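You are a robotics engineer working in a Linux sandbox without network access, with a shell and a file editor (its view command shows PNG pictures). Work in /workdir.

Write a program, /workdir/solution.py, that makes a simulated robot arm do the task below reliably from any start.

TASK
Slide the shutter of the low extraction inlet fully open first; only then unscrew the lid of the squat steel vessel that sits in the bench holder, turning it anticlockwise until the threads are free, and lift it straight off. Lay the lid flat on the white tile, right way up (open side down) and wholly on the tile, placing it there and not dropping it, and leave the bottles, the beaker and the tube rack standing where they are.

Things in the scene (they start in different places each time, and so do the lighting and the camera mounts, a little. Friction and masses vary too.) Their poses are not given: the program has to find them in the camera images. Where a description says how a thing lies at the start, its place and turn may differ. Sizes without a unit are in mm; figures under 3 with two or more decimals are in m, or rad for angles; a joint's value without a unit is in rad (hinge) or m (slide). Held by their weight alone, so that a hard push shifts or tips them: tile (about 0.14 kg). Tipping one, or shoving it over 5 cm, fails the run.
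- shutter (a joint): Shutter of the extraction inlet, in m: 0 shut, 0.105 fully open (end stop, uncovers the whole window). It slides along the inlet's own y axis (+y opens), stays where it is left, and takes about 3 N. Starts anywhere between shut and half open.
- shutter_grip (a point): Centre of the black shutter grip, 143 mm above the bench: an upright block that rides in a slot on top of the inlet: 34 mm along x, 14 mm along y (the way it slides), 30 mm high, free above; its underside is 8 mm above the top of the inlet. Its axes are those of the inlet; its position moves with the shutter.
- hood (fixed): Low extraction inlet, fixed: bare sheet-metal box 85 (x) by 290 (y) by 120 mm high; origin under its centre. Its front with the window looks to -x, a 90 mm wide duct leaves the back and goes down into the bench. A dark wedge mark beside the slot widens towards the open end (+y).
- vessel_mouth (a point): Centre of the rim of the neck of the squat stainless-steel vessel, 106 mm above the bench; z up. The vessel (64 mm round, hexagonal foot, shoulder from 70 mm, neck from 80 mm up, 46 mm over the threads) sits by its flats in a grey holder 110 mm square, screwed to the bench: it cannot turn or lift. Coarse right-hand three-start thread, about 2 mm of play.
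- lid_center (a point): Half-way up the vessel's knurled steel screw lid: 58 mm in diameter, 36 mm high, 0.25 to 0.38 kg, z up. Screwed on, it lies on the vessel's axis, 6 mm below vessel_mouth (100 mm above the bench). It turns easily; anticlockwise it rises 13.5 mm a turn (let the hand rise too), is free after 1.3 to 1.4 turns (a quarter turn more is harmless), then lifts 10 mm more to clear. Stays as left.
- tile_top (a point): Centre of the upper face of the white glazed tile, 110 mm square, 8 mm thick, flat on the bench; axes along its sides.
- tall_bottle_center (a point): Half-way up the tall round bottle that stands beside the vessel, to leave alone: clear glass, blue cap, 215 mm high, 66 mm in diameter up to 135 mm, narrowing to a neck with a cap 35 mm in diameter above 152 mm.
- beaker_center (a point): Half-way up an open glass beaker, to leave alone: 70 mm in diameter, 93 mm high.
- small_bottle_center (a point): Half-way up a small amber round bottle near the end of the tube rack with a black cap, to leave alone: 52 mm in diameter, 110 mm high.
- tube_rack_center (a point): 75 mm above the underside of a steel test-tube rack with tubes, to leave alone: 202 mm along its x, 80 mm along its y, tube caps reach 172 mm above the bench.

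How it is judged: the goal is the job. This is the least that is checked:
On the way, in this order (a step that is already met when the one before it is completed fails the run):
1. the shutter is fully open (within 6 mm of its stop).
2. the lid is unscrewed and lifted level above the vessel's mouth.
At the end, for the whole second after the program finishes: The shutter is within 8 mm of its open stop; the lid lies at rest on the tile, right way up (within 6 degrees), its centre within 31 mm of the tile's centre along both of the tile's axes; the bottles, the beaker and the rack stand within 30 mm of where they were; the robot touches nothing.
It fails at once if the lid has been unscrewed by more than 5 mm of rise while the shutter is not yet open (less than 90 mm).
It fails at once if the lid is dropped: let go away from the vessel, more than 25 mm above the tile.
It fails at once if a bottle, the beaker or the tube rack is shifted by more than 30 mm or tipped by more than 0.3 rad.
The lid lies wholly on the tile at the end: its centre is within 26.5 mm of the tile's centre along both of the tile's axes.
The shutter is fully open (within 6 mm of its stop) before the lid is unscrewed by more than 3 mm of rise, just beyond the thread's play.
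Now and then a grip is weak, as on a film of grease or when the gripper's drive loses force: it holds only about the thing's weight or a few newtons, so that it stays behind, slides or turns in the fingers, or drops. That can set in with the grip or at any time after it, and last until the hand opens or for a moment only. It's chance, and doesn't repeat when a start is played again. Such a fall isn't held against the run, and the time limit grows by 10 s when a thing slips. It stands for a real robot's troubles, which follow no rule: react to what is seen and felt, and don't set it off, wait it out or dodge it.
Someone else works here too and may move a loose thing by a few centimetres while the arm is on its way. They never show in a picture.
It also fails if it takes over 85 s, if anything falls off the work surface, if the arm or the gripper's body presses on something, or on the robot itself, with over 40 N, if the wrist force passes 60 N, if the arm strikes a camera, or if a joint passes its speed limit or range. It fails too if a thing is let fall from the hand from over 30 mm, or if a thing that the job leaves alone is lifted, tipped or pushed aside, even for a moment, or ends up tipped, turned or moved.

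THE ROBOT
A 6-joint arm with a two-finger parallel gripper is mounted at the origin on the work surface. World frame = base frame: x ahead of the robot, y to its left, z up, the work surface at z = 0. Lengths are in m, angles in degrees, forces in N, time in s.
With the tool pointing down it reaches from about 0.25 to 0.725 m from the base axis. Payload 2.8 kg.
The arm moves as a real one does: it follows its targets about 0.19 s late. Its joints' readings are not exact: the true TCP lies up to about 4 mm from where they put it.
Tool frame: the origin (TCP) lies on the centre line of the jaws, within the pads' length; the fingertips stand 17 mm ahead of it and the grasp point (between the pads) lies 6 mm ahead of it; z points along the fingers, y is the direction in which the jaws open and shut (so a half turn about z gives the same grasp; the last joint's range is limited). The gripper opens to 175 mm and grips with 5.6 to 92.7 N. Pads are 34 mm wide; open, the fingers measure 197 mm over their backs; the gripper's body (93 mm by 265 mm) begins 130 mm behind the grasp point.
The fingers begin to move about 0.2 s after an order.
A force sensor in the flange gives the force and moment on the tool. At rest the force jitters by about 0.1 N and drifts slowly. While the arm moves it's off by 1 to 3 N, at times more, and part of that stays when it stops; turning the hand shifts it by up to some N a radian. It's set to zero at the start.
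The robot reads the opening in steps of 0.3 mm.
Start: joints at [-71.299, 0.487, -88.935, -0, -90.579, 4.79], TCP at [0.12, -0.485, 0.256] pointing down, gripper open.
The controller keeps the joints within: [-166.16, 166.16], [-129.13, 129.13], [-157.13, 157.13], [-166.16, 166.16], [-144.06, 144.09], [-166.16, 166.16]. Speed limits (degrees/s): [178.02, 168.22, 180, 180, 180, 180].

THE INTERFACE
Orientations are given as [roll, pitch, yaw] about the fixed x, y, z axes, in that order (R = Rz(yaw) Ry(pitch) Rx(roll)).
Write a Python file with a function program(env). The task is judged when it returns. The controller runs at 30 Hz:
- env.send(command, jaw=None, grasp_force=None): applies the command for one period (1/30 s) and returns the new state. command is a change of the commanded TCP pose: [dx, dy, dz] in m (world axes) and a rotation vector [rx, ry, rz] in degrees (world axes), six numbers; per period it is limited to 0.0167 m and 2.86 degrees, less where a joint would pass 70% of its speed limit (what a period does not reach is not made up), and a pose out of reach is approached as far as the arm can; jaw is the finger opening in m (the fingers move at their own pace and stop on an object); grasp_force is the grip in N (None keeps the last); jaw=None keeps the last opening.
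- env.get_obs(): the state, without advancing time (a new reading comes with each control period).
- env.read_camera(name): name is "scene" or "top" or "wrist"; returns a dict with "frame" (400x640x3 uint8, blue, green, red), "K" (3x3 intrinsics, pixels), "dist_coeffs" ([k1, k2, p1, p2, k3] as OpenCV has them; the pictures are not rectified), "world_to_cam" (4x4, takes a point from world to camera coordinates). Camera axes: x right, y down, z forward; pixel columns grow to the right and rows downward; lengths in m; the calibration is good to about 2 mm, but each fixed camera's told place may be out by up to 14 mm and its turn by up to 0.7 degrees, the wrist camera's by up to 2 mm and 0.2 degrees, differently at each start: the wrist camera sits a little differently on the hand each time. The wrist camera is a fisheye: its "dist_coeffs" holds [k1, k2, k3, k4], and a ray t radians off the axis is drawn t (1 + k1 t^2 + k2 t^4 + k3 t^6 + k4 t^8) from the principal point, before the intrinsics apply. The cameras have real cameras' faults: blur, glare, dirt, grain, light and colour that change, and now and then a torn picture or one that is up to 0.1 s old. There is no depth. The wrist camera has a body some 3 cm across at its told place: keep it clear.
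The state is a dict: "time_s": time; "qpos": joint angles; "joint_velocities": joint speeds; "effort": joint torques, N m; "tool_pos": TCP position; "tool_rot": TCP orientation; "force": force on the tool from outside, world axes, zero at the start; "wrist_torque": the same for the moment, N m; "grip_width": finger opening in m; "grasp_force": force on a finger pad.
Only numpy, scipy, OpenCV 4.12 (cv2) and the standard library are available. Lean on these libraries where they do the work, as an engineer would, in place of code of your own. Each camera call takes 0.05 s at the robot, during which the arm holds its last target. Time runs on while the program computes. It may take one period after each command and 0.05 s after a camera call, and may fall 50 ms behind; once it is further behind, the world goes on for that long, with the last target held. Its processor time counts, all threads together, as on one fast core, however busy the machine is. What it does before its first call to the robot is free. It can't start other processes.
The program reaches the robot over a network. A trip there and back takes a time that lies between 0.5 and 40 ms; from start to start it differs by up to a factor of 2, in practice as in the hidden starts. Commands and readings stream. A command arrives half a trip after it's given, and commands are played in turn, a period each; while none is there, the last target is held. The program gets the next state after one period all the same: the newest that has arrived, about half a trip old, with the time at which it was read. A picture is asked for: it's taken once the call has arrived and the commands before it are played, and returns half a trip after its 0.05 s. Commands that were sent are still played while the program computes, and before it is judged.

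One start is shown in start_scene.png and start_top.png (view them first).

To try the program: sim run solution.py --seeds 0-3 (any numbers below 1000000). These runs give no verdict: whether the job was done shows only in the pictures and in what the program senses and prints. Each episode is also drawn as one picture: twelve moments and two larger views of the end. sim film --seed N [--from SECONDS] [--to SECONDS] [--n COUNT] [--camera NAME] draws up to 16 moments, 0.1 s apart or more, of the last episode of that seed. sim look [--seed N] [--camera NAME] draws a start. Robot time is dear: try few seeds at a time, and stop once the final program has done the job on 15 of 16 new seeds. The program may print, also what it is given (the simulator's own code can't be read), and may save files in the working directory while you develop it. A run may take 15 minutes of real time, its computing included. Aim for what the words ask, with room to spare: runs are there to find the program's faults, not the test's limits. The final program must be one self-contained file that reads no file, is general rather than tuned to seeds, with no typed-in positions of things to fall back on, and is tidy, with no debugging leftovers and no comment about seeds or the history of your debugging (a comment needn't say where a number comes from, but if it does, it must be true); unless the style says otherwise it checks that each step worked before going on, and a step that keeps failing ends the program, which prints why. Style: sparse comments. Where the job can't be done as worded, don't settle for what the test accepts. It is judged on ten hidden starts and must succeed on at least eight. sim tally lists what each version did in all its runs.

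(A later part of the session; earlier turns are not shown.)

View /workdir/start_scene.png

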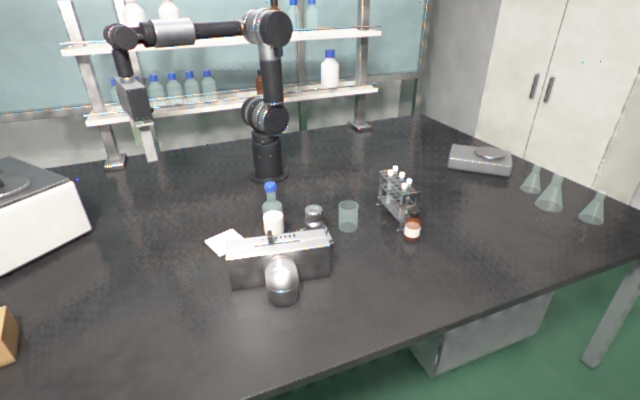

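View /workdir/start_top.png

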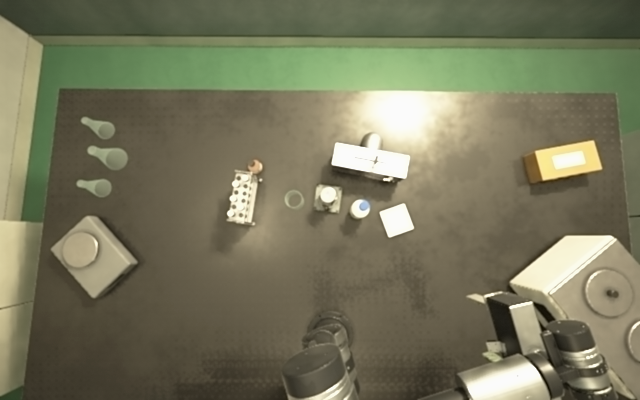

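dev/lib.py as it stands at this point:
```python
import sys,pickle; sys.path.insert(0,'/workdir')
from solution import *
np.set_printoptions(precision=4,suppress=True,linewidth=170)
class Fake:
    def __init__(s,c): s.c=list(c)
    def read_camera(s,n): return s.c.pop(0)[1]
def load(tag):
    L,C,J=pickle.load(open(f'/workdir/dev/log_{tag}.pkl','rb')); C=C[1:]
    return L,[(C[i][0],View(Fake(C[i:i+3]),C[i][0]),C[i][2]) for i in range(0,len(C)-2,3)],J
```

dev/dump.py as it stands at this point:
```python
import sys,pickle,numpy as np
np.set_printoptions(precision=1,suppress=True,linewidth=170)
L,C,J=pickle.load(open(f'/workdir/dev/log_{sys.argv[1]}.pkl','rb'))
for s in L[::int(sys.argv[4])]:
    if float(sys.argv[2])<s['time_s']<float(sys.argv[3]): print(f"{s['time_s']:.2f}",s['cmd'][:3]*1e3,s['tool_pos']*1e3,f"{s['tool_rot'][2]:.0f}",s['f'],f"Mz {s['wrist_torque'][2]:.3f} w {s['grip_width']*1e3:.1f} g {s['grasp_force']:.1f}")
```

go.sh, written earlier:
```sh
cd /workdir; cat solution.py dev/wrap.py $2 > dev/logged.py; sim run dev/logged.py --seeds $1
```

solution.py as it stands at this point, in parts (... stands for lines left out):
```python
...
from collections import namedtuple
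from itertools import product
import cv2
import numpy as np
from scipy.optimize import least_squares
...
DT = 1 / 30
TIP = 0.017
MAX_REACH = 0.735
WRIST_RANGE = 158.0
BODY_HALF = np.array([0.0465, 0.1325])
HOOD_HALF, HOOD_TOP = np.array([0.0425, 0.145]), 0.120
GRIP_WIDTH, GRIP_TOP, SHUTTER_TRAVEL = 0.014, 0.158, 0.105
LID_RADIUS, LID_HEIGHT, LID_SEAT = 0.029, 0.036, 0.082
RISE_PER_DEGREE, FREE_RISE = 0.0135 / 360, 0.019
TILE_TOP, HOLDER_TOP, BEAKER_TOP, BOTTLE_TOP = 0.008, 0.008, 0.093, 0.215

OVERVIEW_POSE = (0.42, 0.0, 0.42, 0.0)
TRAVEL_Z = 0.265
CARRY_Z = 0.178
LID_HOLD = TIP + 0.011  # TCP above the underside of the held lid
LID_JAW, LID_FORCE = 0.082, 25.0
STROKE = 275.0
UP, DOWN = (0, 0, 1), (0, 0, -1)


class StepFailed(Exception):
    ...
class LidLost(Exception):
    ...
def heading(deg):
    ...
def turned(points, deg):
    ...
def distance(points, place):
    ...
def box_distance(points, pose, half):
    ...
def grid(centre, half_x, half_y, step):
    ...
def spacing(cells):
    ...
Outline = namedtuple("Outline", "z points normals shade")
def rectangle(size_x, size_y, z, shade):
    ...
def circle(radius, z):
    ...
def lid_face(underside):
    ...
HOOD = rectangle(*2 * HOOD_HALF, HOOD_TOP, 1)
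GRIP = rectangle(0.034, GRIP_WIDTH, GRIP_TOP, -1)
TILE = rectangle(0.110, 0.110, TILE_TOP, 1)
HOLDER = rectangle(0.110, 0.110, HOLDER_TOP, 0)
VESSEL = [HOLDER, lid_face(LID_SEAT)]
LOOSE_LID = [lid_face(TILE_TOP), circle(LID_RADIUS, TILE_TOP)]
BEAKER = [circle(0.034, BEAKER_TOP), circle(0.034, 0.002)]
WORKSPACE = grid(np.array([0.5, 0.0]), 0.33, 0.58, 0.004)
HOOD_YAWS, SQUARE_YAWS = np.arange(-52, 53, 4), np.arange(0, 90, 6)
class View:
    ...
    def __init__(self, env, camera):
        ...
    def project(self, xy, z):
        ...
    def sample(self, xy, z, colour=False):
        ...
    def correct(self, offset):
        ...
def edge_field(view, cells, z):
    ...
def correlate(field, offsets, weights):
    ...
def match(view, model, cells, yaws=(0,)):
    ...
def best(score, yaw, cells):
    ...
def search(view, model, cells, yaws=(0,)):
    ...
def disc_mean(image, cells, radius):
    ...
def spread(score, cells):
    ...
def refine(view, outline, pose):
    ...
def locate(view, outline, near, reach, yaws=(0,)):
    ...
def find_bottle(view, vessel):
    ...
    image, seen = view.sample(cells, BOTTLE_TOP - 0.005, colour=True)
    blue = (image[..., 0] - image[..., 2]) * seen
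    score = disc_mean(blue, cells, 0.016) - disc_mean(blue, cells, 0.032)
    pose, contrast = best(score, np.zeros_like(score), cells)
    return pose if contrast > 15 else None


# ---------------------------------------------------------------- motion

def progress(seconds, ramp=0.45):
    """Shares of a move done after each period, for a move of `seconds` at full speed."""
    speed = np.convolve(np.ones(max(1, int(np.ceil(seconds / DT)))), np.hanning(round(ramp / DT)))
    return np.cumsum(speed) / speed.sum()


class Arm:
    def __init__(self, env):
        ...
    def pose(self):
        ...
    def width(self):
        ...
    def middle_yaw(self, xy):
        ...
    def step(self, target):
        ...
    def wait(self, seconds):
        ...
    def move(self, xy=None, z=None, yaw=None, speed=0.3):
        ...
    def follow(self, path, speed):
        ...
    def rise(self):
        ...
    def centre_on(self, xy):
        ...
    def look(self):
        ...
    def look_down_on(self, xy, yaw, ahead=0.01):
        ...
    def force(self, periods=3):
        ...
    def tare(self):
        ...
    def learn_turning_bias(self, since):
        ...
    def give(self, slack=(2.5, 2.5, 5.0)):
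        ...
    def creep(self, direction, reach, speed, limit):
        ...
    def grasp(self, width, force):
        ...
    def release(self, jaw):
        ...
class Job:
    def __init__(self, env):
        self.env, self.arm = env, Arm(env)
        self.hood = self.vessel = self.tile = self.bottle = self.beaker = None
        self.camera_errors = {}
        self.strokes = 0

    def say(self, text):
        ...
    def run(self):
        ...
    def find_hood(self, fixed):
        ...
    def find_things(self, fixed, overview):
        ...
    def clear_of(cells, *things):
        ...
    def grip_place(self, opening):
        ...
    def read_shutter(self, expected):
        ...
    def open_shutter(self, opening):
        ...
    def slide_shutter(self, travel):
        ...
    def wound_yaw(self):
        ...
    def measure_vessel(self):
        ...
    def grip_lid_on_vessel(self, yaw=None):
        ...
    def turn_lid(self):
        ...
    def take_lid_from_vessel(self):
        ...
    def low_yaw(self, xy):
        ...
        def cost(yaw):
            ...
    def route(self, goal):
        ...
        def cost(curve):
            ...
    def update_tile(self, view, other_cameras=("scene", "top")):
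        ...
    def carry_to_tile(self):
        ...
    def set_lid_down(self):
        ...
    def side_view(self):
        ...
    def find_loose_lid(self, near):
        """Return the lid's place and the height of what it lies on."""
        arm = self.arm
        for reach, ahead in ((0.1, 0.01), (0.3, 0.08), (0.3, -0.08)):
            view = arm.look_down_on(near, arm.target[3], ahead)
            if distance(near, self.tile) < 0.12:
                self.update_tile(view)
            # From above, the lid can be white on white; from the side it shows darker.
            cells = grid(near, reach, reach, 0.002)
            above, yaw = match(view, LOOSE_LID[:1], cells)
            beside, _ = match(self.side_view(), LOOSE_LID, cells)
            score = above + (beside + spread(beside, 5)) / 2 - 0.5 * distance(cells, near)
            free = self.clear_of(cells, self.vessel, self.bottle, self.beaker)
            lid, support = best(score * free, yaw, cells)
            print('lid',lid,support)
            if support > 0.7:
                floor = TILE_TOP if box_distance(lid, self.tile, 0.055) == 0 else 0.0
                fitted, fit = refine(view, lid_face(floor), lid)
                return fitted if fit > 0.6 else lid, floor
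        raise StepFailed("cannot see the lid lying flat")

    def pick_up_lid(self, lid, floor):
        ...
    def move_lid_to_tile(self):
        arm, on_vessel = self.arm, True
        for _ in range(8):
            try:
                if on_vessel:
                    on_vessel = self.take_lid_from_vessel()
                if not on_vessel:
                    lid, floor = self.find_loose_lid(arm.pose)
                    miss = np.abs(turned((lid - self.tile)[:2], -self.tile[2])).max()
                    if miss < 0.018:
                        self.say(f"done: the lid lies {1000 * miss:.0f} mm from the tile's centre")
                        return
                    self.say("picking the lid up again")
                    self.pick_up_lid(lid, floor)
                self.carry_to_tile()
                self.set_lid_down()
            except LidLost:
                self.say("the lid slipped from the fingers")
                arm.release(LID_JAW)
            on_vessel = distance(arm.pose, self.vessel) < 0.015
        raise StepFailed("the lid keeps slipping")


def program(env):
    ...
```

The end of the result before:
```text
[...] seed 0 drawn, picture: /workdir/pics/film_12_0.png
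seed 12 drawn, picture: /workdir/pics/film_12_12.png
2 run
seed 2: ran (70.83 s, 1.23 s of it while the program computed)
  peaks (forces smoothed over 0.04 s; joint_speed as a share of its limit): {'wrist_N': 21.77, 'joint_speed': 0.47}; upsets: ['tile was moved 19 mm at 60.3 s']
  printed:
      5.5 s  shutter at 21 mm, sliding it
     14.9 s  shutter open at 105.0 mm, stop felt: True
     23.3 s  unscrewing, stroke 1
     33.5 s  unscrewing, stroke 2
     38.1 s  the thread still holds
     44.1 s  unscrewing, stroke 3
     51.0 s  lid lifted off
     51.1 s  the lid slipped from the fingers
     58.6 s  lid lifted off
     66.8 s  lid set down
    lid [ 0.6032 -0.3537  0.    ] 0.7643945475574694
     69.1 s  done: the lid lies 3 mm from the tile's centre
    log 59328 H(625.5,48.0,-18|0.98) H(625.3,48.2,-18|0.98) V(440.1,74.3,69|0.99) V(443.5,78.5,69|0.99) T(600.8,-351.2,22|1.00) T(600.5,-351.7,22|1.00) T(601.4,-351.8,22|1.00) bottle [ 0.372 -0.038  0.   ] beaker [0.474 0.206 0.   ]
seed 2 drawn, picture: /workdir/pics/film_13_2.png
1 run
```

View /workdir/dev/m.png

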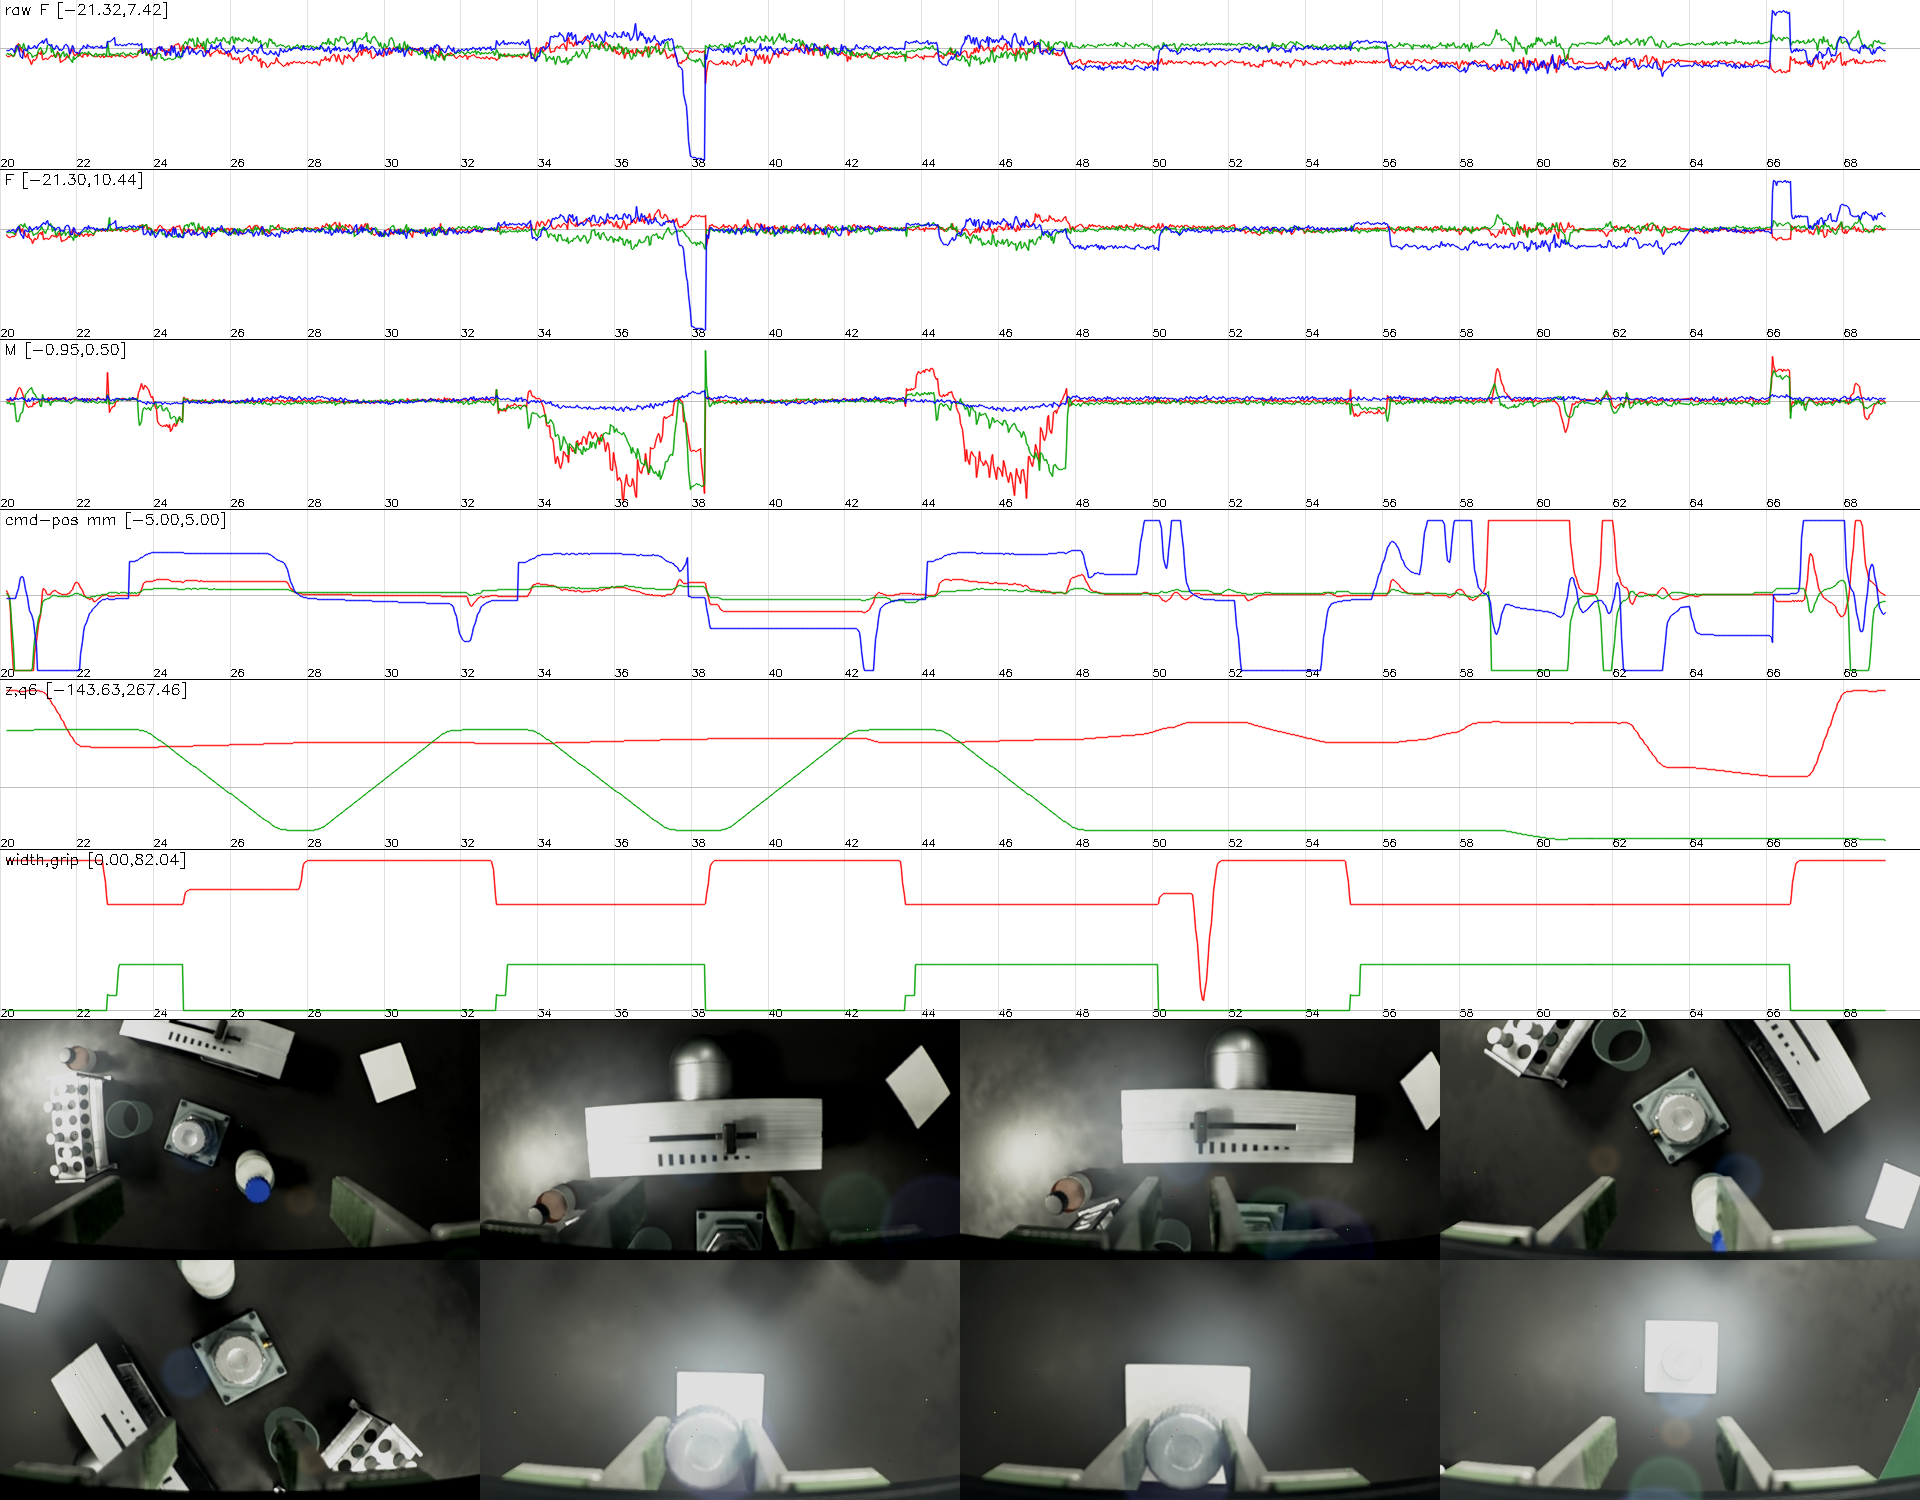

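```bash
cd /workdir; cat > dev/t5.py <<'E'
from lib import *
R=[]
for tag,f in ((7639,'12_0'),(93419,'12_12')):
    L,V,J=load(tag)
    W=[v for n,v,i in V[7:]]
    film=cv2.imread(f'/workdir/pics/film_{f}.png')
    R.append(np.hstack([W[0].colour,W[1].colour,cv2.resize(film[675:,:600],(640,400))]))
cv2.imwrite('/workdir/dev/m.png',np.vstack(R).astype('uint8'))
E
python3 dev/t5.py; python3 dev/dump.py 7639 44 58 12
```

View /workdir/dev/m.png

```text
44.14 [ 574.7 -360.1  265. ] [ 574.  -358.9  264.2] 113 [-0.2 -1.1 -0.6] Mz 0.102 w 82.0 g 0.0
44.92 [ 573.4 -359.7  265. ] [ 574.7 -360.1  265.3] 113 [-0.8 -0.3 -0.1] Mz 0.113 w 82.0 g 0.0
45.33 [ 533.  -347.9  265. ] [ 547.9 -352.1  263.6] 112 [-1.3  0.9 -0.7] Mz 0.114 w 82.0 g 0.0
45.73 [ 533.  -347.9  241.9] [ 533.7 -348.2  261.6] 111 [-1.  -0.7  0.8] Mz 0.101 w 82.0 g 0.0
46.12 [ 533.  -347.9  164. ] [ 533.1 -347.9  203.5] 111 [-0.7 -1.2 -0.7] Mz 0.105 w 82.0 g 0.0
46.52 [ 533.  -347.9   86.1] [ 533.5 -348.2  128.1] 111 [ 0.3  2.  -1.4] Mz 0.127 w 82.0 g 0.0
46.92 [ 533.  -347.9   63. ] [ 532.8 -347.8   68.4] 111 [-0.4  0.4 -0.6] Mz 0.114 w 82.0 g 0.0
47.33 [ 532.6 -347.7   62. ] [ 533.3 -348.    63.9] 111 [-0.1 -0.2  0. ] Mz 0.094 w 82.0 g 0.0
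47.73 [ 532.6 -347.7   50. ] [ 532.5 -347.9   56.2] 111 [ 0.1 -0.1  0.2] Mz 0.109 w 82.0 g 0.0
48.12 [ 532.6 -347.7   38. ] [ 532.5 -347.9   44.3] 111 [ 0.3 -0.1 -0.6] Mz 0.105 w 82.0 g 0.0
48.52 [ 532.6 -347.7   28. ] [ 532.5 -347.9   32.3] 111 [-0.   0.2  0.4] Mz 0.099 w 82.0 g 0.0
48.92 [ 532.6 -347.7   28. ] [ 532.6 -347.9   28.5] 111 [-0.   0.2  0. ] Mz 0.086 w 82.0 g 0.0
49.33 [ 532.6 -347.7   28. ] [ 532.6 -347.9   28.4] 111 [-0.5  0.7  0.5] Mz 0.104 w 57.9 g 8.0
49.73 [ 532.6 -347.7   28.1] [ 532.6 -347.9   28.4] 111 [0.1 0.6 2.9] Mz 0.124 w 57.6 g 25.0
50.12 [ 532.6 -347.7   76.9] [ 529.6 -346.2   38.2] 111 [ 0.2  1.5 -7. ] Mz 0.100 w 57.6 g 25.0
50.52 [ 532.6 -347.7  154.8] [ 532.9 -348.1  115.3] 111 [-1.1  0.  -4.4] Mz 0.102 w 57.6 g 25.0
50.92 [ 532.6 -347.8  178. ] [ 533.1 -348.2  173.9] 111 [-1.2  0.4 -2.4] Mz 0.111 w 57.6 g 25.0
51.33 [ 568.6 -392.   178. ] [ 545.1 -360.8  182. ] 110 [-1.3  2.1 -1.4] Mz 0.114 w 57.6 g 25.0
51.73 [ 585.7 -413.2  178. ] [ 583.5 -409.1  178.1] 108 [ 0.2 -1.2 -3.2] Mz 0.111 w 57.6 g 25.0
52.12 [ 585.7 -413.2  178. ] [ 585.8 -412.8  179.3] 108 [-0.9  0.3 -3.7] Mz 0.105 w 57.6 g 25.0
52.73 [ 585.4 -413.   178. ] [ 585.7 -413.2  178.3] 108 [-0.2  0.1 -4. ] Mz 0.115 w 57.6 g 25.0
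53.12 [ 585.4 -413.   160.4] [ 585.  -412.8  176.4] 108 [-0.9  0.5 -2.7] Mz 0.099 w 57.6 g 25.0
53.52 [ 585.4 -413.   101.1] [ 585.5 -413.1  132.3] 108 [-1.7 -0.3 -2.3] Mz 0.117 w 57.6 g 25.0
53.92 [ 585.4 -413.    54.8] [ 585.3 -413.    72.9] 108 [-0.2 -0.3 -3.2] Mz 0.109 w 57.6 g 25.0
54.33 [ 585.4 -413.    54. ] [ 585.6 -413.4   55.3] 108 [-0.2  0.1 -2.7] Mz 0.117 w 57.6 g 25.0
54.92 [ 585.4 -413.    51.6] [ 585.4 -413.2   54. ] 108 [ 0.  -0.4  0.1] Mz 0.097 w 57.6 g 25.0
55.32 [ 585.4 -413.    46.8] [ 585.3 -413.2   49.5] 108 [ 0.2 -0.2 -0.1] Mz 0.105 w 57.6 g 25.0
55.72 [ 585.4 -413.    42. ] [ 585.3 -413.2   44.7] 108 [ 0.1 -0.4 -0.3] Mz 0.094 w 57.6 g 25.0
56.12 [ 585.4 -413.    37.2] [ 585.3 -413.2   39.9] 108 [ 0.3 -0.3  0. ] Mz 0.094 w 57.6 g 25.0
56.52 [ 585.4 -413.    32.4] [ 585.4 -413.2   35.2] 108 [ 0.3 -0.9  0.7] Mz 0.106 w 57.6 g 25.0
56.92 [ 585.4 -413.    33.4] [ 585.6 -413.4   33. ] 108 [-1.4  0.   5.8] Mz 0.121 w 57.6 g 25.0
57.32 [ 585.4 -413.    33.4] [ 585.6 -413.3   32.9] 108 [-0.2 -0.2  3.1] Mz 0.103 w 80.5 g 0.0
57.72 [ 585.4 -413.    96.1] [ 583.2 -411.9   46.5] 108 [-1.  -0.2 -0.5] Mz 0.113 w 82.0 g 0.0
```

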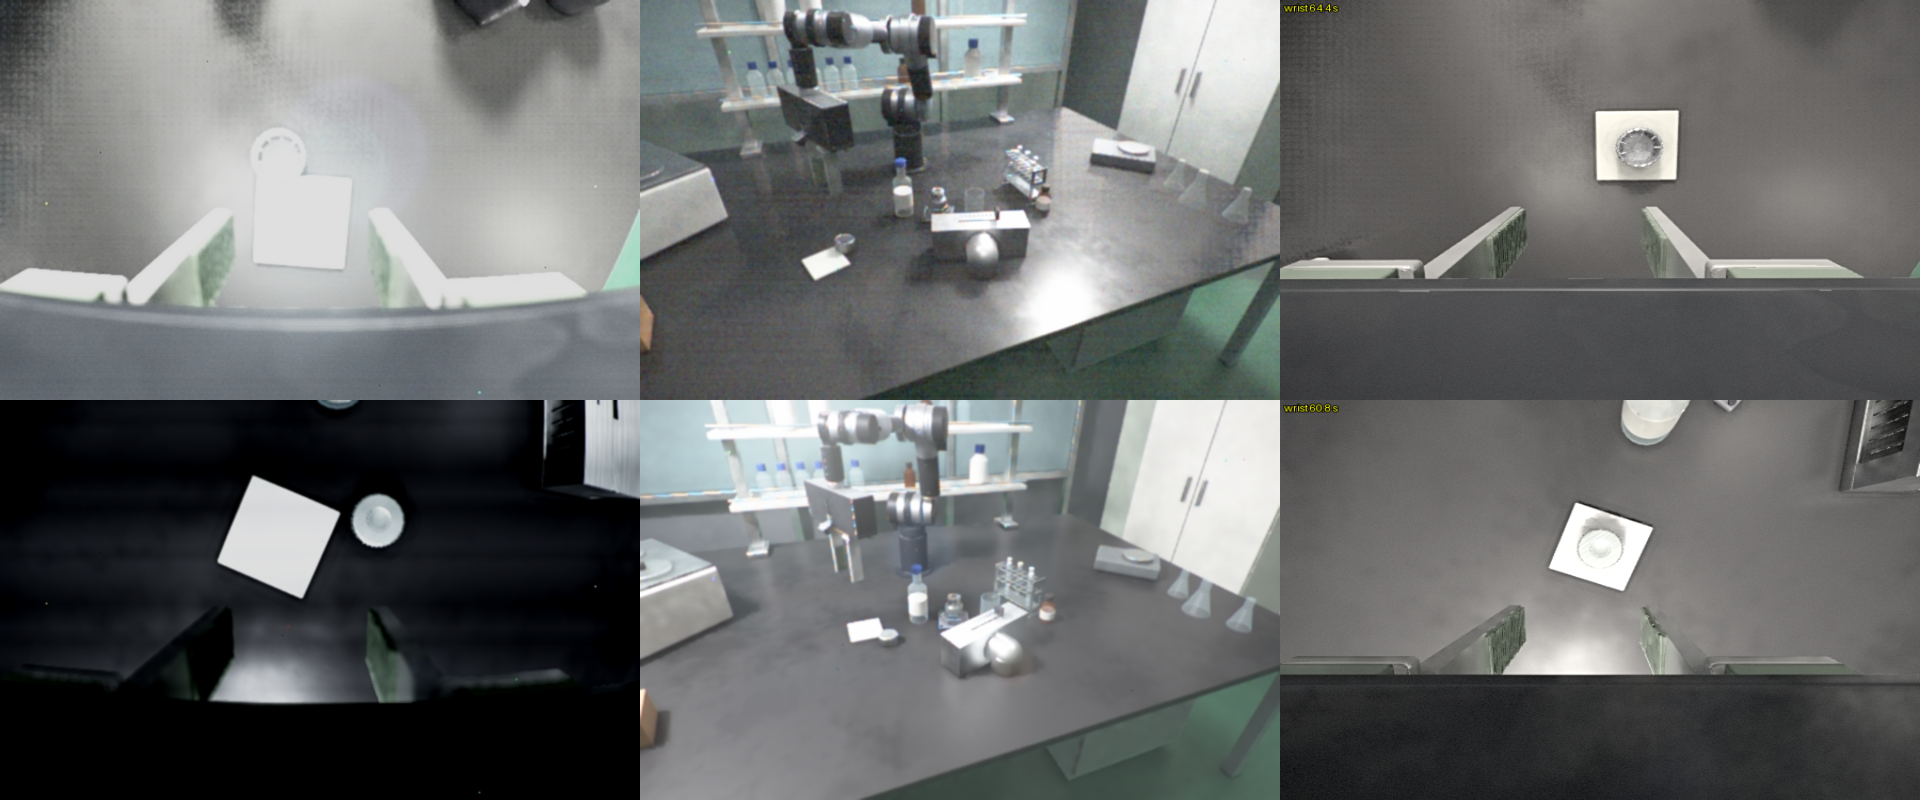

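```bash
cd /workdir; cat > dev/t6.py <<'E'
from lib import *
import glob
def prof(v,c,z):
    r=np.arange(0.003,0.028,0.002); im,_=v.sample(c[:2]+r[:,None,None]*heading(np.arange(0,360,4))[None],z)
    cells=grid(c,0.08,0.08,0.0015); e=np.abs(edge_field(v,cells,z))**2; d=distance(cells,c)
    return im.mean(1).round().astype(int), e[(d>0.016)&(d<0.023)].mean().round(2), round(max(search(v,[circle(q,z)],grid(c,0.026,0.026,0.001))[1] for q in (0.021,)),2)
for tag in (7639,93419,59328,79655,21007,9189,52141):
    L,V,J=load(tag)
    print(tag,'ves',*prof(V[5][1],refine(V[5][1],HOLDER,J['vessel'])[0],0.118))
    W=[v for n,v,i in V if n=='wrist']
    print(tag,'end',*prof(W[-1],J['tile'],0.044))
    if tag==7639: print('FLIP',*prof(V[7][1],np.array([.533,-.3479]),0.036))
    if tag==93419: print('up',*prof(V[7][1],np.array([.5375,-.2179]),0.036))
E
python3 dev/t6.py
```

```text
7639 ves [223 223 223 223 223 223 223 223 223 223 223 223 221] 0.0 0.19
7639 end [223 223 223 223 223 223 223 221 219 220 222 223 223] 0.43 0.34
FLIP [223 223 223 222 222 222 222 220 215 215 219 222 223] 0.41 0.29
93419 ves [180 178 175 175 184 189 189 188 190 190 191 194 175] 0.19 0.27
93419 end [205 202 198 197 202 205 210 210 209 210 210 209 182] 0.19 0.32
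up [183 181 180 182 187 193 193 190 190 190 191 186 153] 0.45 0.34
59328 ves [165 165 163 165 175 183 179 170 170 170 171 178 162] 0.19 0.28
59328 end [219 219 220 220 221 221 222 222 221 221 221 221 221] 0.04 0.2
79655 ves [183 180 175 176 178 185 191 188 187 188 188 189 162] 0.07 0.28
79655 end [185 184 181 178 180 182 182 185 185 185 185 179 160] 0.23 0.33
21007 ves [121 121 120 124 128 141 138 127 128 128 129 137 116] 0.43 0.3
21007 end [217 215 212 210 213 215 218 218 218 218 218 216 192] 0.1 0.34
9189 ves [195 196 196 197 203 208 203 201 201 201 202 205 191] 0.08 0.24
9189 end [223 222 222 221 219 222 223 223 223 223 223 222 217] 0.0 0.31
52141 ves [206 205 203 203 205 206 207 205 205 205 205 206 184] 0.04 0.26
52141 end [220 219 218 217 218 218 220 220 220 220 220 220 205] 0.02 0.32
```

```bash
cd /workdir; python3 - <<'E'
s=open('solution.py').read()
def rep(a,b):
    global s
    assert s.count(a)==1,a
    s=s.replace(a,b)
rep("""            print('lid',lid,support)
            if support > 0.7:""","""            if support > (0.55 if distance(lid, near) < 0.012 else 0.7):""")
rep("""                return fitted if fit > 0.6 else lid, floor
""","""                lid = fitted if fit > 0.6 else lid
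                self.lid_flipped |= shows_open_side(view, lid, floor)
                return lid, floor
""")
rep("""        self.strokes = 0
""","""        self.strokes = 0
        self.lid_flipped = False
""")
rep("""                    if miss < 0.018:
""","""                    if miss < 0.018:
                        if self.lid_flipped:
                            raise StepFailed("the lid is on the tile but looks upside down")
""")
rep("""# ---------------------------------------------------------------- motion
""",'''def shows_open_side(view, lid, floor):
    """Whether the lid shows the dark ring of its inner wall."""
    radii = np.array([0.005, 0.008, 0.011, 0.014, 0.025, 0.020])
    rings = lid[:2] + radii[:, None, None] * heading(np.arange(0, 360, 4))
    shades = view.sample(rings, floor + LID_HEIGHT)[0].mean(axis=1)
    return shades[-1] < shades[:-1].min() - 2.5


# ---------------------------------------------------------------- motion
''')
rep("CARRY_Z = 0.178","CARRY_Z = 0.170")
open('solution.py','w').write(s)
E
bash dev/go.sh 100-105 | tee dev/out
```

```text
seed 100: ran (52.0 s, 1.18 s of it while the program computed)
  peaks (forces smoothed over 0.04 s; joint_speed as a share of its limit): {'wrist_N': 15.59, 'joint_speed': 0.47}
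  printed:
      5.7 s  shutter at 31 mm, sliding it
     14.8 s  shutter open at 105.0 mm, stop felt: True
     23.5 s  unscrewing, stroke 1
     33.6 s  unscrewing, stroke 2
     40.5 s  lid lifted off
     48.0 s  lid set down
     50.3 s  done: the lid lies 1 mm from the tile's centre
    log 11440 H(646.1,-158.3,9|1.00) H(646.0,-158.2,9|1.00) V(425.9,123.0,67|0.98) V(429.5,125.7,67|0.99) T(491.4,433.9,23|1.00) T(491.6,433.5,23|1.00) T(491.7,434.1,23|1.00) bottle [0.454 0.254 0.   ] beaker [0.356 0.01  0.   ]
seed 101: ran (52.13 s, 1.38 s of it while the program computed)
  peaks (forces smoothed over 0.04 s; joint_speed as a share of its limit): {'wrist_N': 14.85, 'joint_speed': 0.47}
  printed:
      5.6 s  shutter at 24 mm, sliding it
     15.0 s  shutter open at 105.7 mm, stop felt: True
     23.5 s  unscrewing, stroke 1
     33.7 s  unscrewing, stroke 2
     40.6 s  lid lifted off
     48.2 s  lid set down
     50.5 s  done: the lid lies 0 mm from the tile's centre
    log 56367 H(679.9,-91.9,-20|1.00) H(680.0,-91.9,-20|1.00) V(475.0,-21.5,5|0.97) V(479.4,-19.8,5|0.99) T(376.6,-401.7,85|1.00) T(376.5,-401.6,85|1.00) T(377.1,-402.1,85|1.00) bottle [ 0.47  -0.152  0.   ] beaker [0.43  0.108 0.   ]
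seed 102: ran (51.83 s, 1.11 s of it while the program computed)
  peaks (forces smoothed over 0.04 s; joint_speed as a share of its limit): {'wrist_N': 17.95, 'joint_speed': 0.47}; upsets: ['tile was moved 26 mm at 41.7 s']
  printed:
      5.6 s  shutter at 39 mm, sliding it
     14.5 s  shutter open at 105.7 mm, stop felt: True
     22.8 s  unscrewing, stroke 1
     32.9 s  unscrewing, stroke 2
     39.8 s  lid lifted off
     47.9 s  lid set down
     50.2 s  done: the lid lies 1 mm from the tile's centre
    log 51638 H(649.9,-42.8,18|0.97) H(649.7,-42.5,18|0.93) V(475.1,58.8,80|0.94) V(475.4,58.8,80|0.97) T(327.4,-406.5,20|1.00) T(326.6,-406.2,20|1.00) T(327.7,-407.1,20|1.00) bottle [ 0.42  -0.066  0.   ] beaker [0.478 0.19  0.   ]
seed 103: ran (55.79 s, 1.37 s of it while the program computed)
  peaks (forces smoothed over 0.04 s; joint_speed as a share of its limit): {'wrist_N': 20.38, 'joint_speed': 0.47}; upsets: ['tile was moved 18 mm at 45.4 s']
  printed:
      5.7 s  shutter at 22 mm, sliding it
     19.4 s  shutter open at 105.0 mm, stop felt: True
     27.7 s  unscrewing, stroke 1
     37.9 s  unscrewing, stroke 2
     44.7 s  lid lifted off
     51.8 s  lid set down
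     54.0 s  done: the lid lies 1 mm from the tile's centre
    log 6365 H(689.5,-20.9,4|1.00) H(689.5,-20.7,4|0.99) V(542.1,-24.6,19|0.99) V(545.2,-21.5,19|0.98) T(476.7,-291.0,79|1.00) T(476.7,-291.6,79|1.00) T(477.4,-291.5,79|1.00) bottle [0.488 0.096 0.   ] beaker [ 0.556 -0.16   0.   ]
seed 104: ran (52.74 s, 1.23 s of it while the program computed)
  peaks (forces smoothed over 0.04 s; joint_speed as a share of its limit): {'wrist_N': 14.89, 'joint_speed': 0.47}
  printed:
      5.6 s  shutter at 38 mm, sliding it
     15.9 s  shutter open at 105.0 mm, stop felt: True
     24.3 s  unscrewing, stroke 1
     34.5 s  unscrewing, stroke 2
     41.3 s  lid lifted off
     48.8 s  lid set down
     51.1 s  done: the lid lies 2 mm from the tile's centre
    log 61187 H(648.4,133.6,15|1.00) H(648.3,133.6,15|1.00) V(443.1,118.6,71|0.97) V(446.4,120.8,71|0.96) T(571.4,393.7,84|1.00) T(571.6,392.9,84|1.00) T(571.4,394.2,84|1.00) bottle [0.372 0.006 0.   ] beaker [0.468 0.248 0.   ]
seed 105: ran (52.01 s, 1.14 s of it while the program computed)
  peaks (forces smoothed over 0.04 s; joint_speed as a share of its limit): {'wrist_N': 12.85, 'joint_speed': 0.47}; upsets: ['tile was moved 29 mm at 42.1 s']
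  printed:
      5.5 s  shutter at 10 mm, sliding it
     15.0 s  shutter open at 105.0 mm, stop felt: True
     23.5 s  unscrewing, stroke 1
     33.7 s  unscrewing, stroke 2
     40.6 s  lid lifted off
     48.0 s  lid set down
     50.3 s  done: the lid lies 3 mm from the tile's centre
    log 14900 H(631.0,-104.5,-13|0.99) H(631.2,-104.4,-13|0.98) V(424.2,70.5,1|0.97) V(423.6,73.0,1|0.98) T(506.9,442.8,-2|1.00) T(508.1,441.8,-1|1.00) T(507.5,442.5,-2|1.00) bottle [0.406 0.202 0.   ] beaker [ 0.408 -0.062  0.   ]
seed 100 drawn, picture: /workdir/pics/film_19_100.png
seed 101 drawn, picture: /workdir/pics/film_19_101.png
seed 102 drawn, picture: /workdir/pics/film_19_102.png
seed 103 drawn, picture: /workdir/pics/film_19_103.png
seed 104 drawn, picture: /workdir/pics/film_19_104.png
seed 105 drawn, picture: /workdir/pics/film_19_105.png
6 run
```

```bash
cd /workdir; python3 dev/dump.py 6365 9 18 5; python3 dev/dump.py 61187 10.5 14 4; python3 - <<'E'
import cv2,numpy as np
I=[cv2.resize(cv2.imread(f'/workdir/pics/film_19_{s}.png')[675:],(960,360)) for s in range(100,106)]
cv2.imwrite('/workdir/dev/m.png',np.vstack([np.hstack(I[i:i+2]) for i in (0,2,4)]))
E
```

View /workdir/dev/m.png

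```text
9.14 [691.2 -51.6 153. ] [691.3 -51.7 153.5] 4 [0.1 0.2 0.4] Mz -0.028 w 14.0 g 5.0
9.31 [691.2 -51.6 153. ] [691.3 -51.7 153.5] 4 [0.2 0.3 1. ] Mz -0.097 w 14.0 g 8.0
9.47 [691.2 -51.6 153. ] [691.3 -51.7 153.5] 4 [-0.2  0.2  3.2] Mz -0.144 w 14.0 g 20.0
9.64 [691.2 -51.6 153. ] [691.3 -51.7 153.5] 4 [-0.2  0.5  3.3] Mz -0.147 w 14.0 g 20.0
9.81 [691.2 -51.3 153. ] [691.3 -51.7 153.5] 4 [-0.5  0.   3.2] Mz -0.152 w 14.0 g 20.0
9.97 [690.9 -46.3 153. ] [691.3 -51.7 153.5] 4 [-0.4  0.7  6.3] Mz -0.104 w 14.0 g 20.0
10.14 [690.2 -36.7 153.3] [691.2 -50.9 153.4] 4 [-0.6 -3.4 18.7] Mz 0.215 w 14.0 g 20.0
10.31 [689.5 -26.9 154. ] [690.7 -42.9 153.4] 4 [-1.3 -4.1 18.9] Mz 0.242 w 14.0 g 20.1
10.47 [688.8 -17.  154.6] [690.1 -33.2 153.5] 4 [-1.2 -3.7 14.5] Mz 0.214 w 14.0 g 20.1
10.64 [688.2  -7.1 155.1] [689.4 -23.3 153.5] 4 [-0.2 -3.  11.5] Mz 0.177 w 14.0 g 20.1
10.81 [687.5   2.8 155.3] [688.7 -13.4 153.5] 4 [ 0.4 -2.6  9.5] Mz 0.185 w 14.0 g 20.1
10.97 [686.8  12.7 155.5] [688.1  -3.5 153.5] 4 [ 1.3 -3.2  7.6] Mz 0.177 w 14.0 g 20.1
11.14 [686.2  21.8 155.7] [687.4   6.4 153.5] 4 [ 1.5 -3.1  7.3] Mz 0.178 w 14.0 g 20.1
11.31 [685.9  25.4 155.7] [686.8  15.4 153.5] 4 [ 1.6 -2.8  6.1] Mz 0.141 w 14.0 g 20.1
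11.47 [685.9  25.5 155.8] [686.5  20.1 153.5] 4 [ 1.2 -2.1  5.4] Mz 0.105 w 14.0 g 20.1
11.64 [685.9  25.8 155.8] [686.4  21.  153.5] 4 [ 1.  -2.3  5.4] Mz 0.134 w 14.0 g 20.1
11.81 [685.8  27.3 155.8] [686.4  21.5 153.5] 4 [ 1.3 -2.7  5.5] Mz 0.177 w 14.0 g 20.1
11.97 [685.7  28.8 155.8] [686.3  22.7 153.5] 4 [ 1.4 -2.9  5.4] Mz 0.164 w 14.0 g 20.1
12.14 [685.6  30.3 155.8] [686.2  24.2 153.5] 4 [ 1.2 -2.9  5.2] Mz 0.158 w 14.0 g 20.1
12.31 [685.5  31.8 155.8] [686.1  25.7 153.5] 4 [ 1.6 -2.4  5. ] Mz 0.160 w 14.0 g 20.1
12.47 [685.4  33.3 155.8] [686.   27.2 153.5] 4 [ 1.8 -2.5  5.5] Mz 0.162 w 14.0 g 20.1
12.64 [685.3  34.8 155.9] [685.9  28.7 153.5] 4 [ 1.5 -2.6  5.3] Mz 0.136 w 14.0 g 20.1
12.81 [685.2  36.3 155.9] [685.8  30.2 153.5] 4 [ 1.5 -2.5  4.7] Mz 0.169 w 14.0 g 20.1
12.97 [685.1  37.8 155.9] [685.7  31.5 153.5] 4 [ 1.2 -2.8  5.3] Mz 0.170 w 14.0 g 20.1
13.14 [685.   39.3 155.9] [685.7  31.5 153.5] 4 [  3.  -10.    3.1] Mz 0.242 w 14.0 g 20.1
13.31 [685.5  31.5 155.9] [685.7  31.4 153.5] 4 [ 2.9 -9.4  3.2] Mz 0.084 w 14.0 g 20.1
13.47 [685.4  32.4 155.9] [685.7  31.4 153.5] 4 [ 3.1 -1.1 -0.1] Mz -0.155 w 14.0 g 20.0
13.64 [685.4  33.9 155.8] [685.7  31.4 153.6] 4 [ 5.6 -3.2 -8.4] Mz -0.165 w 14.0 g 20.0
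13.81 [685.5  35.4 155.6] [685.7  31.4 153.6] 4 [ 5.7 -3.4 -8.7] Mz -0.113 w 14.0 g 20.0
13.97 [685.5  36.9 155.4] [685.7  31.4 153.6] 4 [ 6.  -3.  -9.3] Mz 0.095 w 14.0 g 20.0
14.14 [686.1  31.5 155.3] [685.7  31.5 153.6] 4 [  6.5 -11.7  -9.5] Mz 0.253 w 14.0 g 20.0
14.31 [686.1  31.5 155.3] [685.7  31.4 153.6] 4 [  5.8  -8.3 -10.1] Mz 0.059 w 14.0 g 20.0
14.47 [686.1  32.7 155.2] [685.7  31.4 153.6] 4 [ 4.7 -1.6 -6.8] Mz -0.150 w 14.0 g 20.0
14.64 [686.1  34.2 155.1] [685.7  31.4 153.5] 4 [ 5.  -1.7 -6.8] Mz -0.149 w 14.0 g 20.0
14.81 [686.1  35.7 155. ] [685.7  31.4 153.5] 4 [ 4.8 -1.6 -6.8] Mz -0.044 w 14.0 g 20.0
14.97 [686.1  37.2 154.9] [685.7  31.4 153.5] 4 [ 5.7 -6.3 -7.5] Mz 0.137 w 14.0 g 20.0
15.14 [686.6  31.6 154.8] [685.7  31.5 153.6] 4 [  6.1 -11.7  -8.5] Mz 0.250 w 14.0 g 20.0
15.31 [686.6  31.9 154.8] [685.7  31.4 153.6] 4 [ 4.7 -2.3 -7.8] Mz -0.097 w 14.0 g 20.0
15.47 [686.6  33.4 154.7] [685.7  31.4 153.5] 4 [ 4.9 -1.7 -6.5] Mz -0.171 w 14.0 g 20.0
15.64 [686.6  34.9 154.6] [685.7  31.4 153.5] 4 [ 4.9 -1.9 -6.8] Mz -0.174 w 14.0 g 20.0
15.81 [686.7  36.4 154.5] [685.7  31.4 153.5] 4 [ 5.2 -2.  -6.9] Mz 0.034 w 14.0 g 20.0
15.97 [686.7  37.9 154.4] [685.7  31.5 153.5] 4 [ 5.5 -9.2 -8. ] Mz 0.225 w 14.0 g 20.0
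16.14 [687.1  31.6 154.4] [685.7  31.5 153.5] 4 [  4.9 -10.5  -7.6] Mz 0.131 w 14.0 g 20.0
16.31 [687.1  32.5 154.4] [685.8  31.4 153.5] 4 [-1.7 -3.2 -6.6] Mz -0.156 w 14.0 g 20.0
16.48 [686.9  34.  154.3] [685.8  31.4 153.6] 4 [-3.8 -4.8 -6.6] Mz -0.194 w 14.0 g 20.0
16.64 [686.7  35.5 154.2] [685.8  31.4 153.6] 4 [-4.  -4.7 -6.7] Mz -0.132 w 14.0 g 20.0
16.81 [686.5  37.  154.1] [685.8  31.5 153.5] 4 [-4.3 -5.6 -6.8] Mz 0.072 w 14.0 g 20.0
16.98 [686.9  31.6 154.1] [685.8  31.5 153.6] 4 [ -3.5 -13.4  -7.7] Mz 0.208 w 14.0 g 20.0
17.14 [686.9  31.6 154.1] [685.8  31.4 153.6] 4 [-4.2 -4.2 -6.8] Mz -0.110 w 14.0 g 20.0
17.31 [686.9  31.6 154.1] [685.8  31.4 153.5] 4 [-4.1 -3.4 -5.3] Mz -0.237 w 14.0 g 20.0
17.48 [686.9  31.6 154.1] [686.3  31.8 154. ] 4 [-0.5 -0.2 -0.7] Mz 0.009 w 36.9 g 0.0
17.64 [686.9  31.6 157.5] [686.5  31.9 154.2] 4 [-0.  -0.5  0. ] Mz -0.014 w 40.1 g 0.0
17.81 [686.9  31.6 186.9] [687.4  31.9 158.3] 4 [ 0.7 -0.1 -1.1] Mz 0.002 w 40.1 g 0.0
17.98 [686.9  31.6 232.2] [686.9  31.6 182.7] 4 [ 0.2 -0.  -2.3] Mz 0.006 w 40.1 g 0.0
10.57 [639.1 168.1 154. ] [642.8 154.  153.1] 14 [ 0.8 -2.6  7.1] Mz 0.294 w 14.0 g 20.0
10.70 [637.3 175.  154. ] [640.9 161.7 153.1] 14 [ 0.5 -2.4  5.8] Mz 0.294 w 14.0 g 20.0
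10.83 [636.5 178.3 154.1] [639.  168.9 153.1] 14 [-0.3 -3.   6.4] Mz 0.254 w 14.0 g 20.0
10.97 [636.4 178.6 154.1] [637.7 173.7 153.1] 14 [ 1.3 -2.9  6.6] Mz 0.233 w 14.0 g 20.0
11.10 [636.4 178.6 154.1] [637.3 175.4 153.1] 14 [ 1.5 -1.8  5.5] Mz 0.243 w 14.0 g 20.0
11.23 [636.3 179.2 154.1] [637.2 175.8 153.1] 14 [ 1.3 -1.9  5.6] Mz 0.245 w 14.0 g 20.0
11.37 [636.  180.3 154.2] [637.1 176.2 153.1] 14 [ 1.4 -2.4  5.5] Mz 0.298 w 14.0 g 20.0
11.50 [635.7 181.5 154.2] [636.8 177.1 153.1] 14 [ 1.6 -1.9  5.5] Mz 0.300 w 14.0 g 20.0
11.63 [635.4 182.7 154.2] [636.5 178.2 153.1] 14 [ 1.6 -2.   5.4] Mz 0.276 w 14.0 g 20.0
11.77 [635.  183.8 154.2] [636.2 179.4 153.1] 14 [ 2.7 -1.7  5.3] Mz 0.280 w 14.0 g 20.0
11.90 [634.7 185.  154.2] [635.9 180.5 153.1] 14 [ 2.3 -1.4  5. ] Mz 0.289 w 14.0 g 20.0
12.03 [634.4 186.1 154.2] [635.6 181.7 153.1] 14 [ 2.  -1.6  5.3] Mz 0.299 w 14.0 g 20.0
12.17 [634.1 187.3 154.2] [635.3 182.9 153.1] 14 [ 2.8 -1.9  5.2] Mz 0.307 w 14.0 g 20.0
12.30 [633.8 188.5 154.2] [635.2 183.4 153.1] 14 [ 3.6 -5.3  3.3] Mz 0.299 w 14.0 g 20.1
12.43 [633.6 189.6 154.2] [635.2 183.4 153.2] 14 [ 4.9 -9.5 -0.8] Mz 0.334 w 14.0 g 20.1
12.57 [635.2 183.4 154.2] [635.2 183.4 153.2] 14 [  4.6 -10.8  -4.1] Mz 0.328 w 14.0 g 20.1
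12.70 [635.1 183.7 154.2] [635.2 183.3 153.2] 15 [ 1.9 -2.4 -2.6] Mz 0.057 w 14.0 g 20.1
12.83 [634.8 184.9 154.2] [635.2 183.3 153.1] 15 [ 2.7 -2.8  0.8] Mz -0.037 w 14.0 g 20.1
12.97 [634.5 186.  154.2] [635.2 183.4 153.2] 15 [ 3.8 -4.8 -1.1] Mz -0.018 w 14.0 g 20.1
13.10 [634.2 187.2 154.2] [635.2 183.4 153.2] 15 [ 3.7 -5.2 -1.4] Mz 0.028 w 14.0 g 20.1
13.23 [633.9 188.4 154.2] [635.2 183.4 153.2] 14 [ 3.9 -4.7 -1. ] Mz 0.184 w 14.0 g 20.1
13.37 [633.7 189.5 154.2] [635.2 183.4 153.2] 14 [ 5.5 -9.6 -1.8] Mz 0.309 w 14.0 g 20.1
13.50 [635.3 183.4 154.2] [635.2 183.4 153.2] 14 [  6.7 -13.3  -2.2] Mz 0.357 w 14.0 g 20.1
13.63 [635.3 183.4 154.2] [635.2 183.3 153.1] 15 [ 3.4 -4.1 -0.6] Mz 0.093 w 14.0 g 20.0
13.77 [635.3 183.4 154.2] [635.2 183.3 153.2] 15 [ 3.4 -2.8  0.8] Mz -0.042 w 14.0 g 20.0
13.90 [635.3 183.4 154.2] [634.9 184.1 153.2] 15 [ 0.3  0.7 -0.5] Mz -0.028 w 27.7 g 0.0
```

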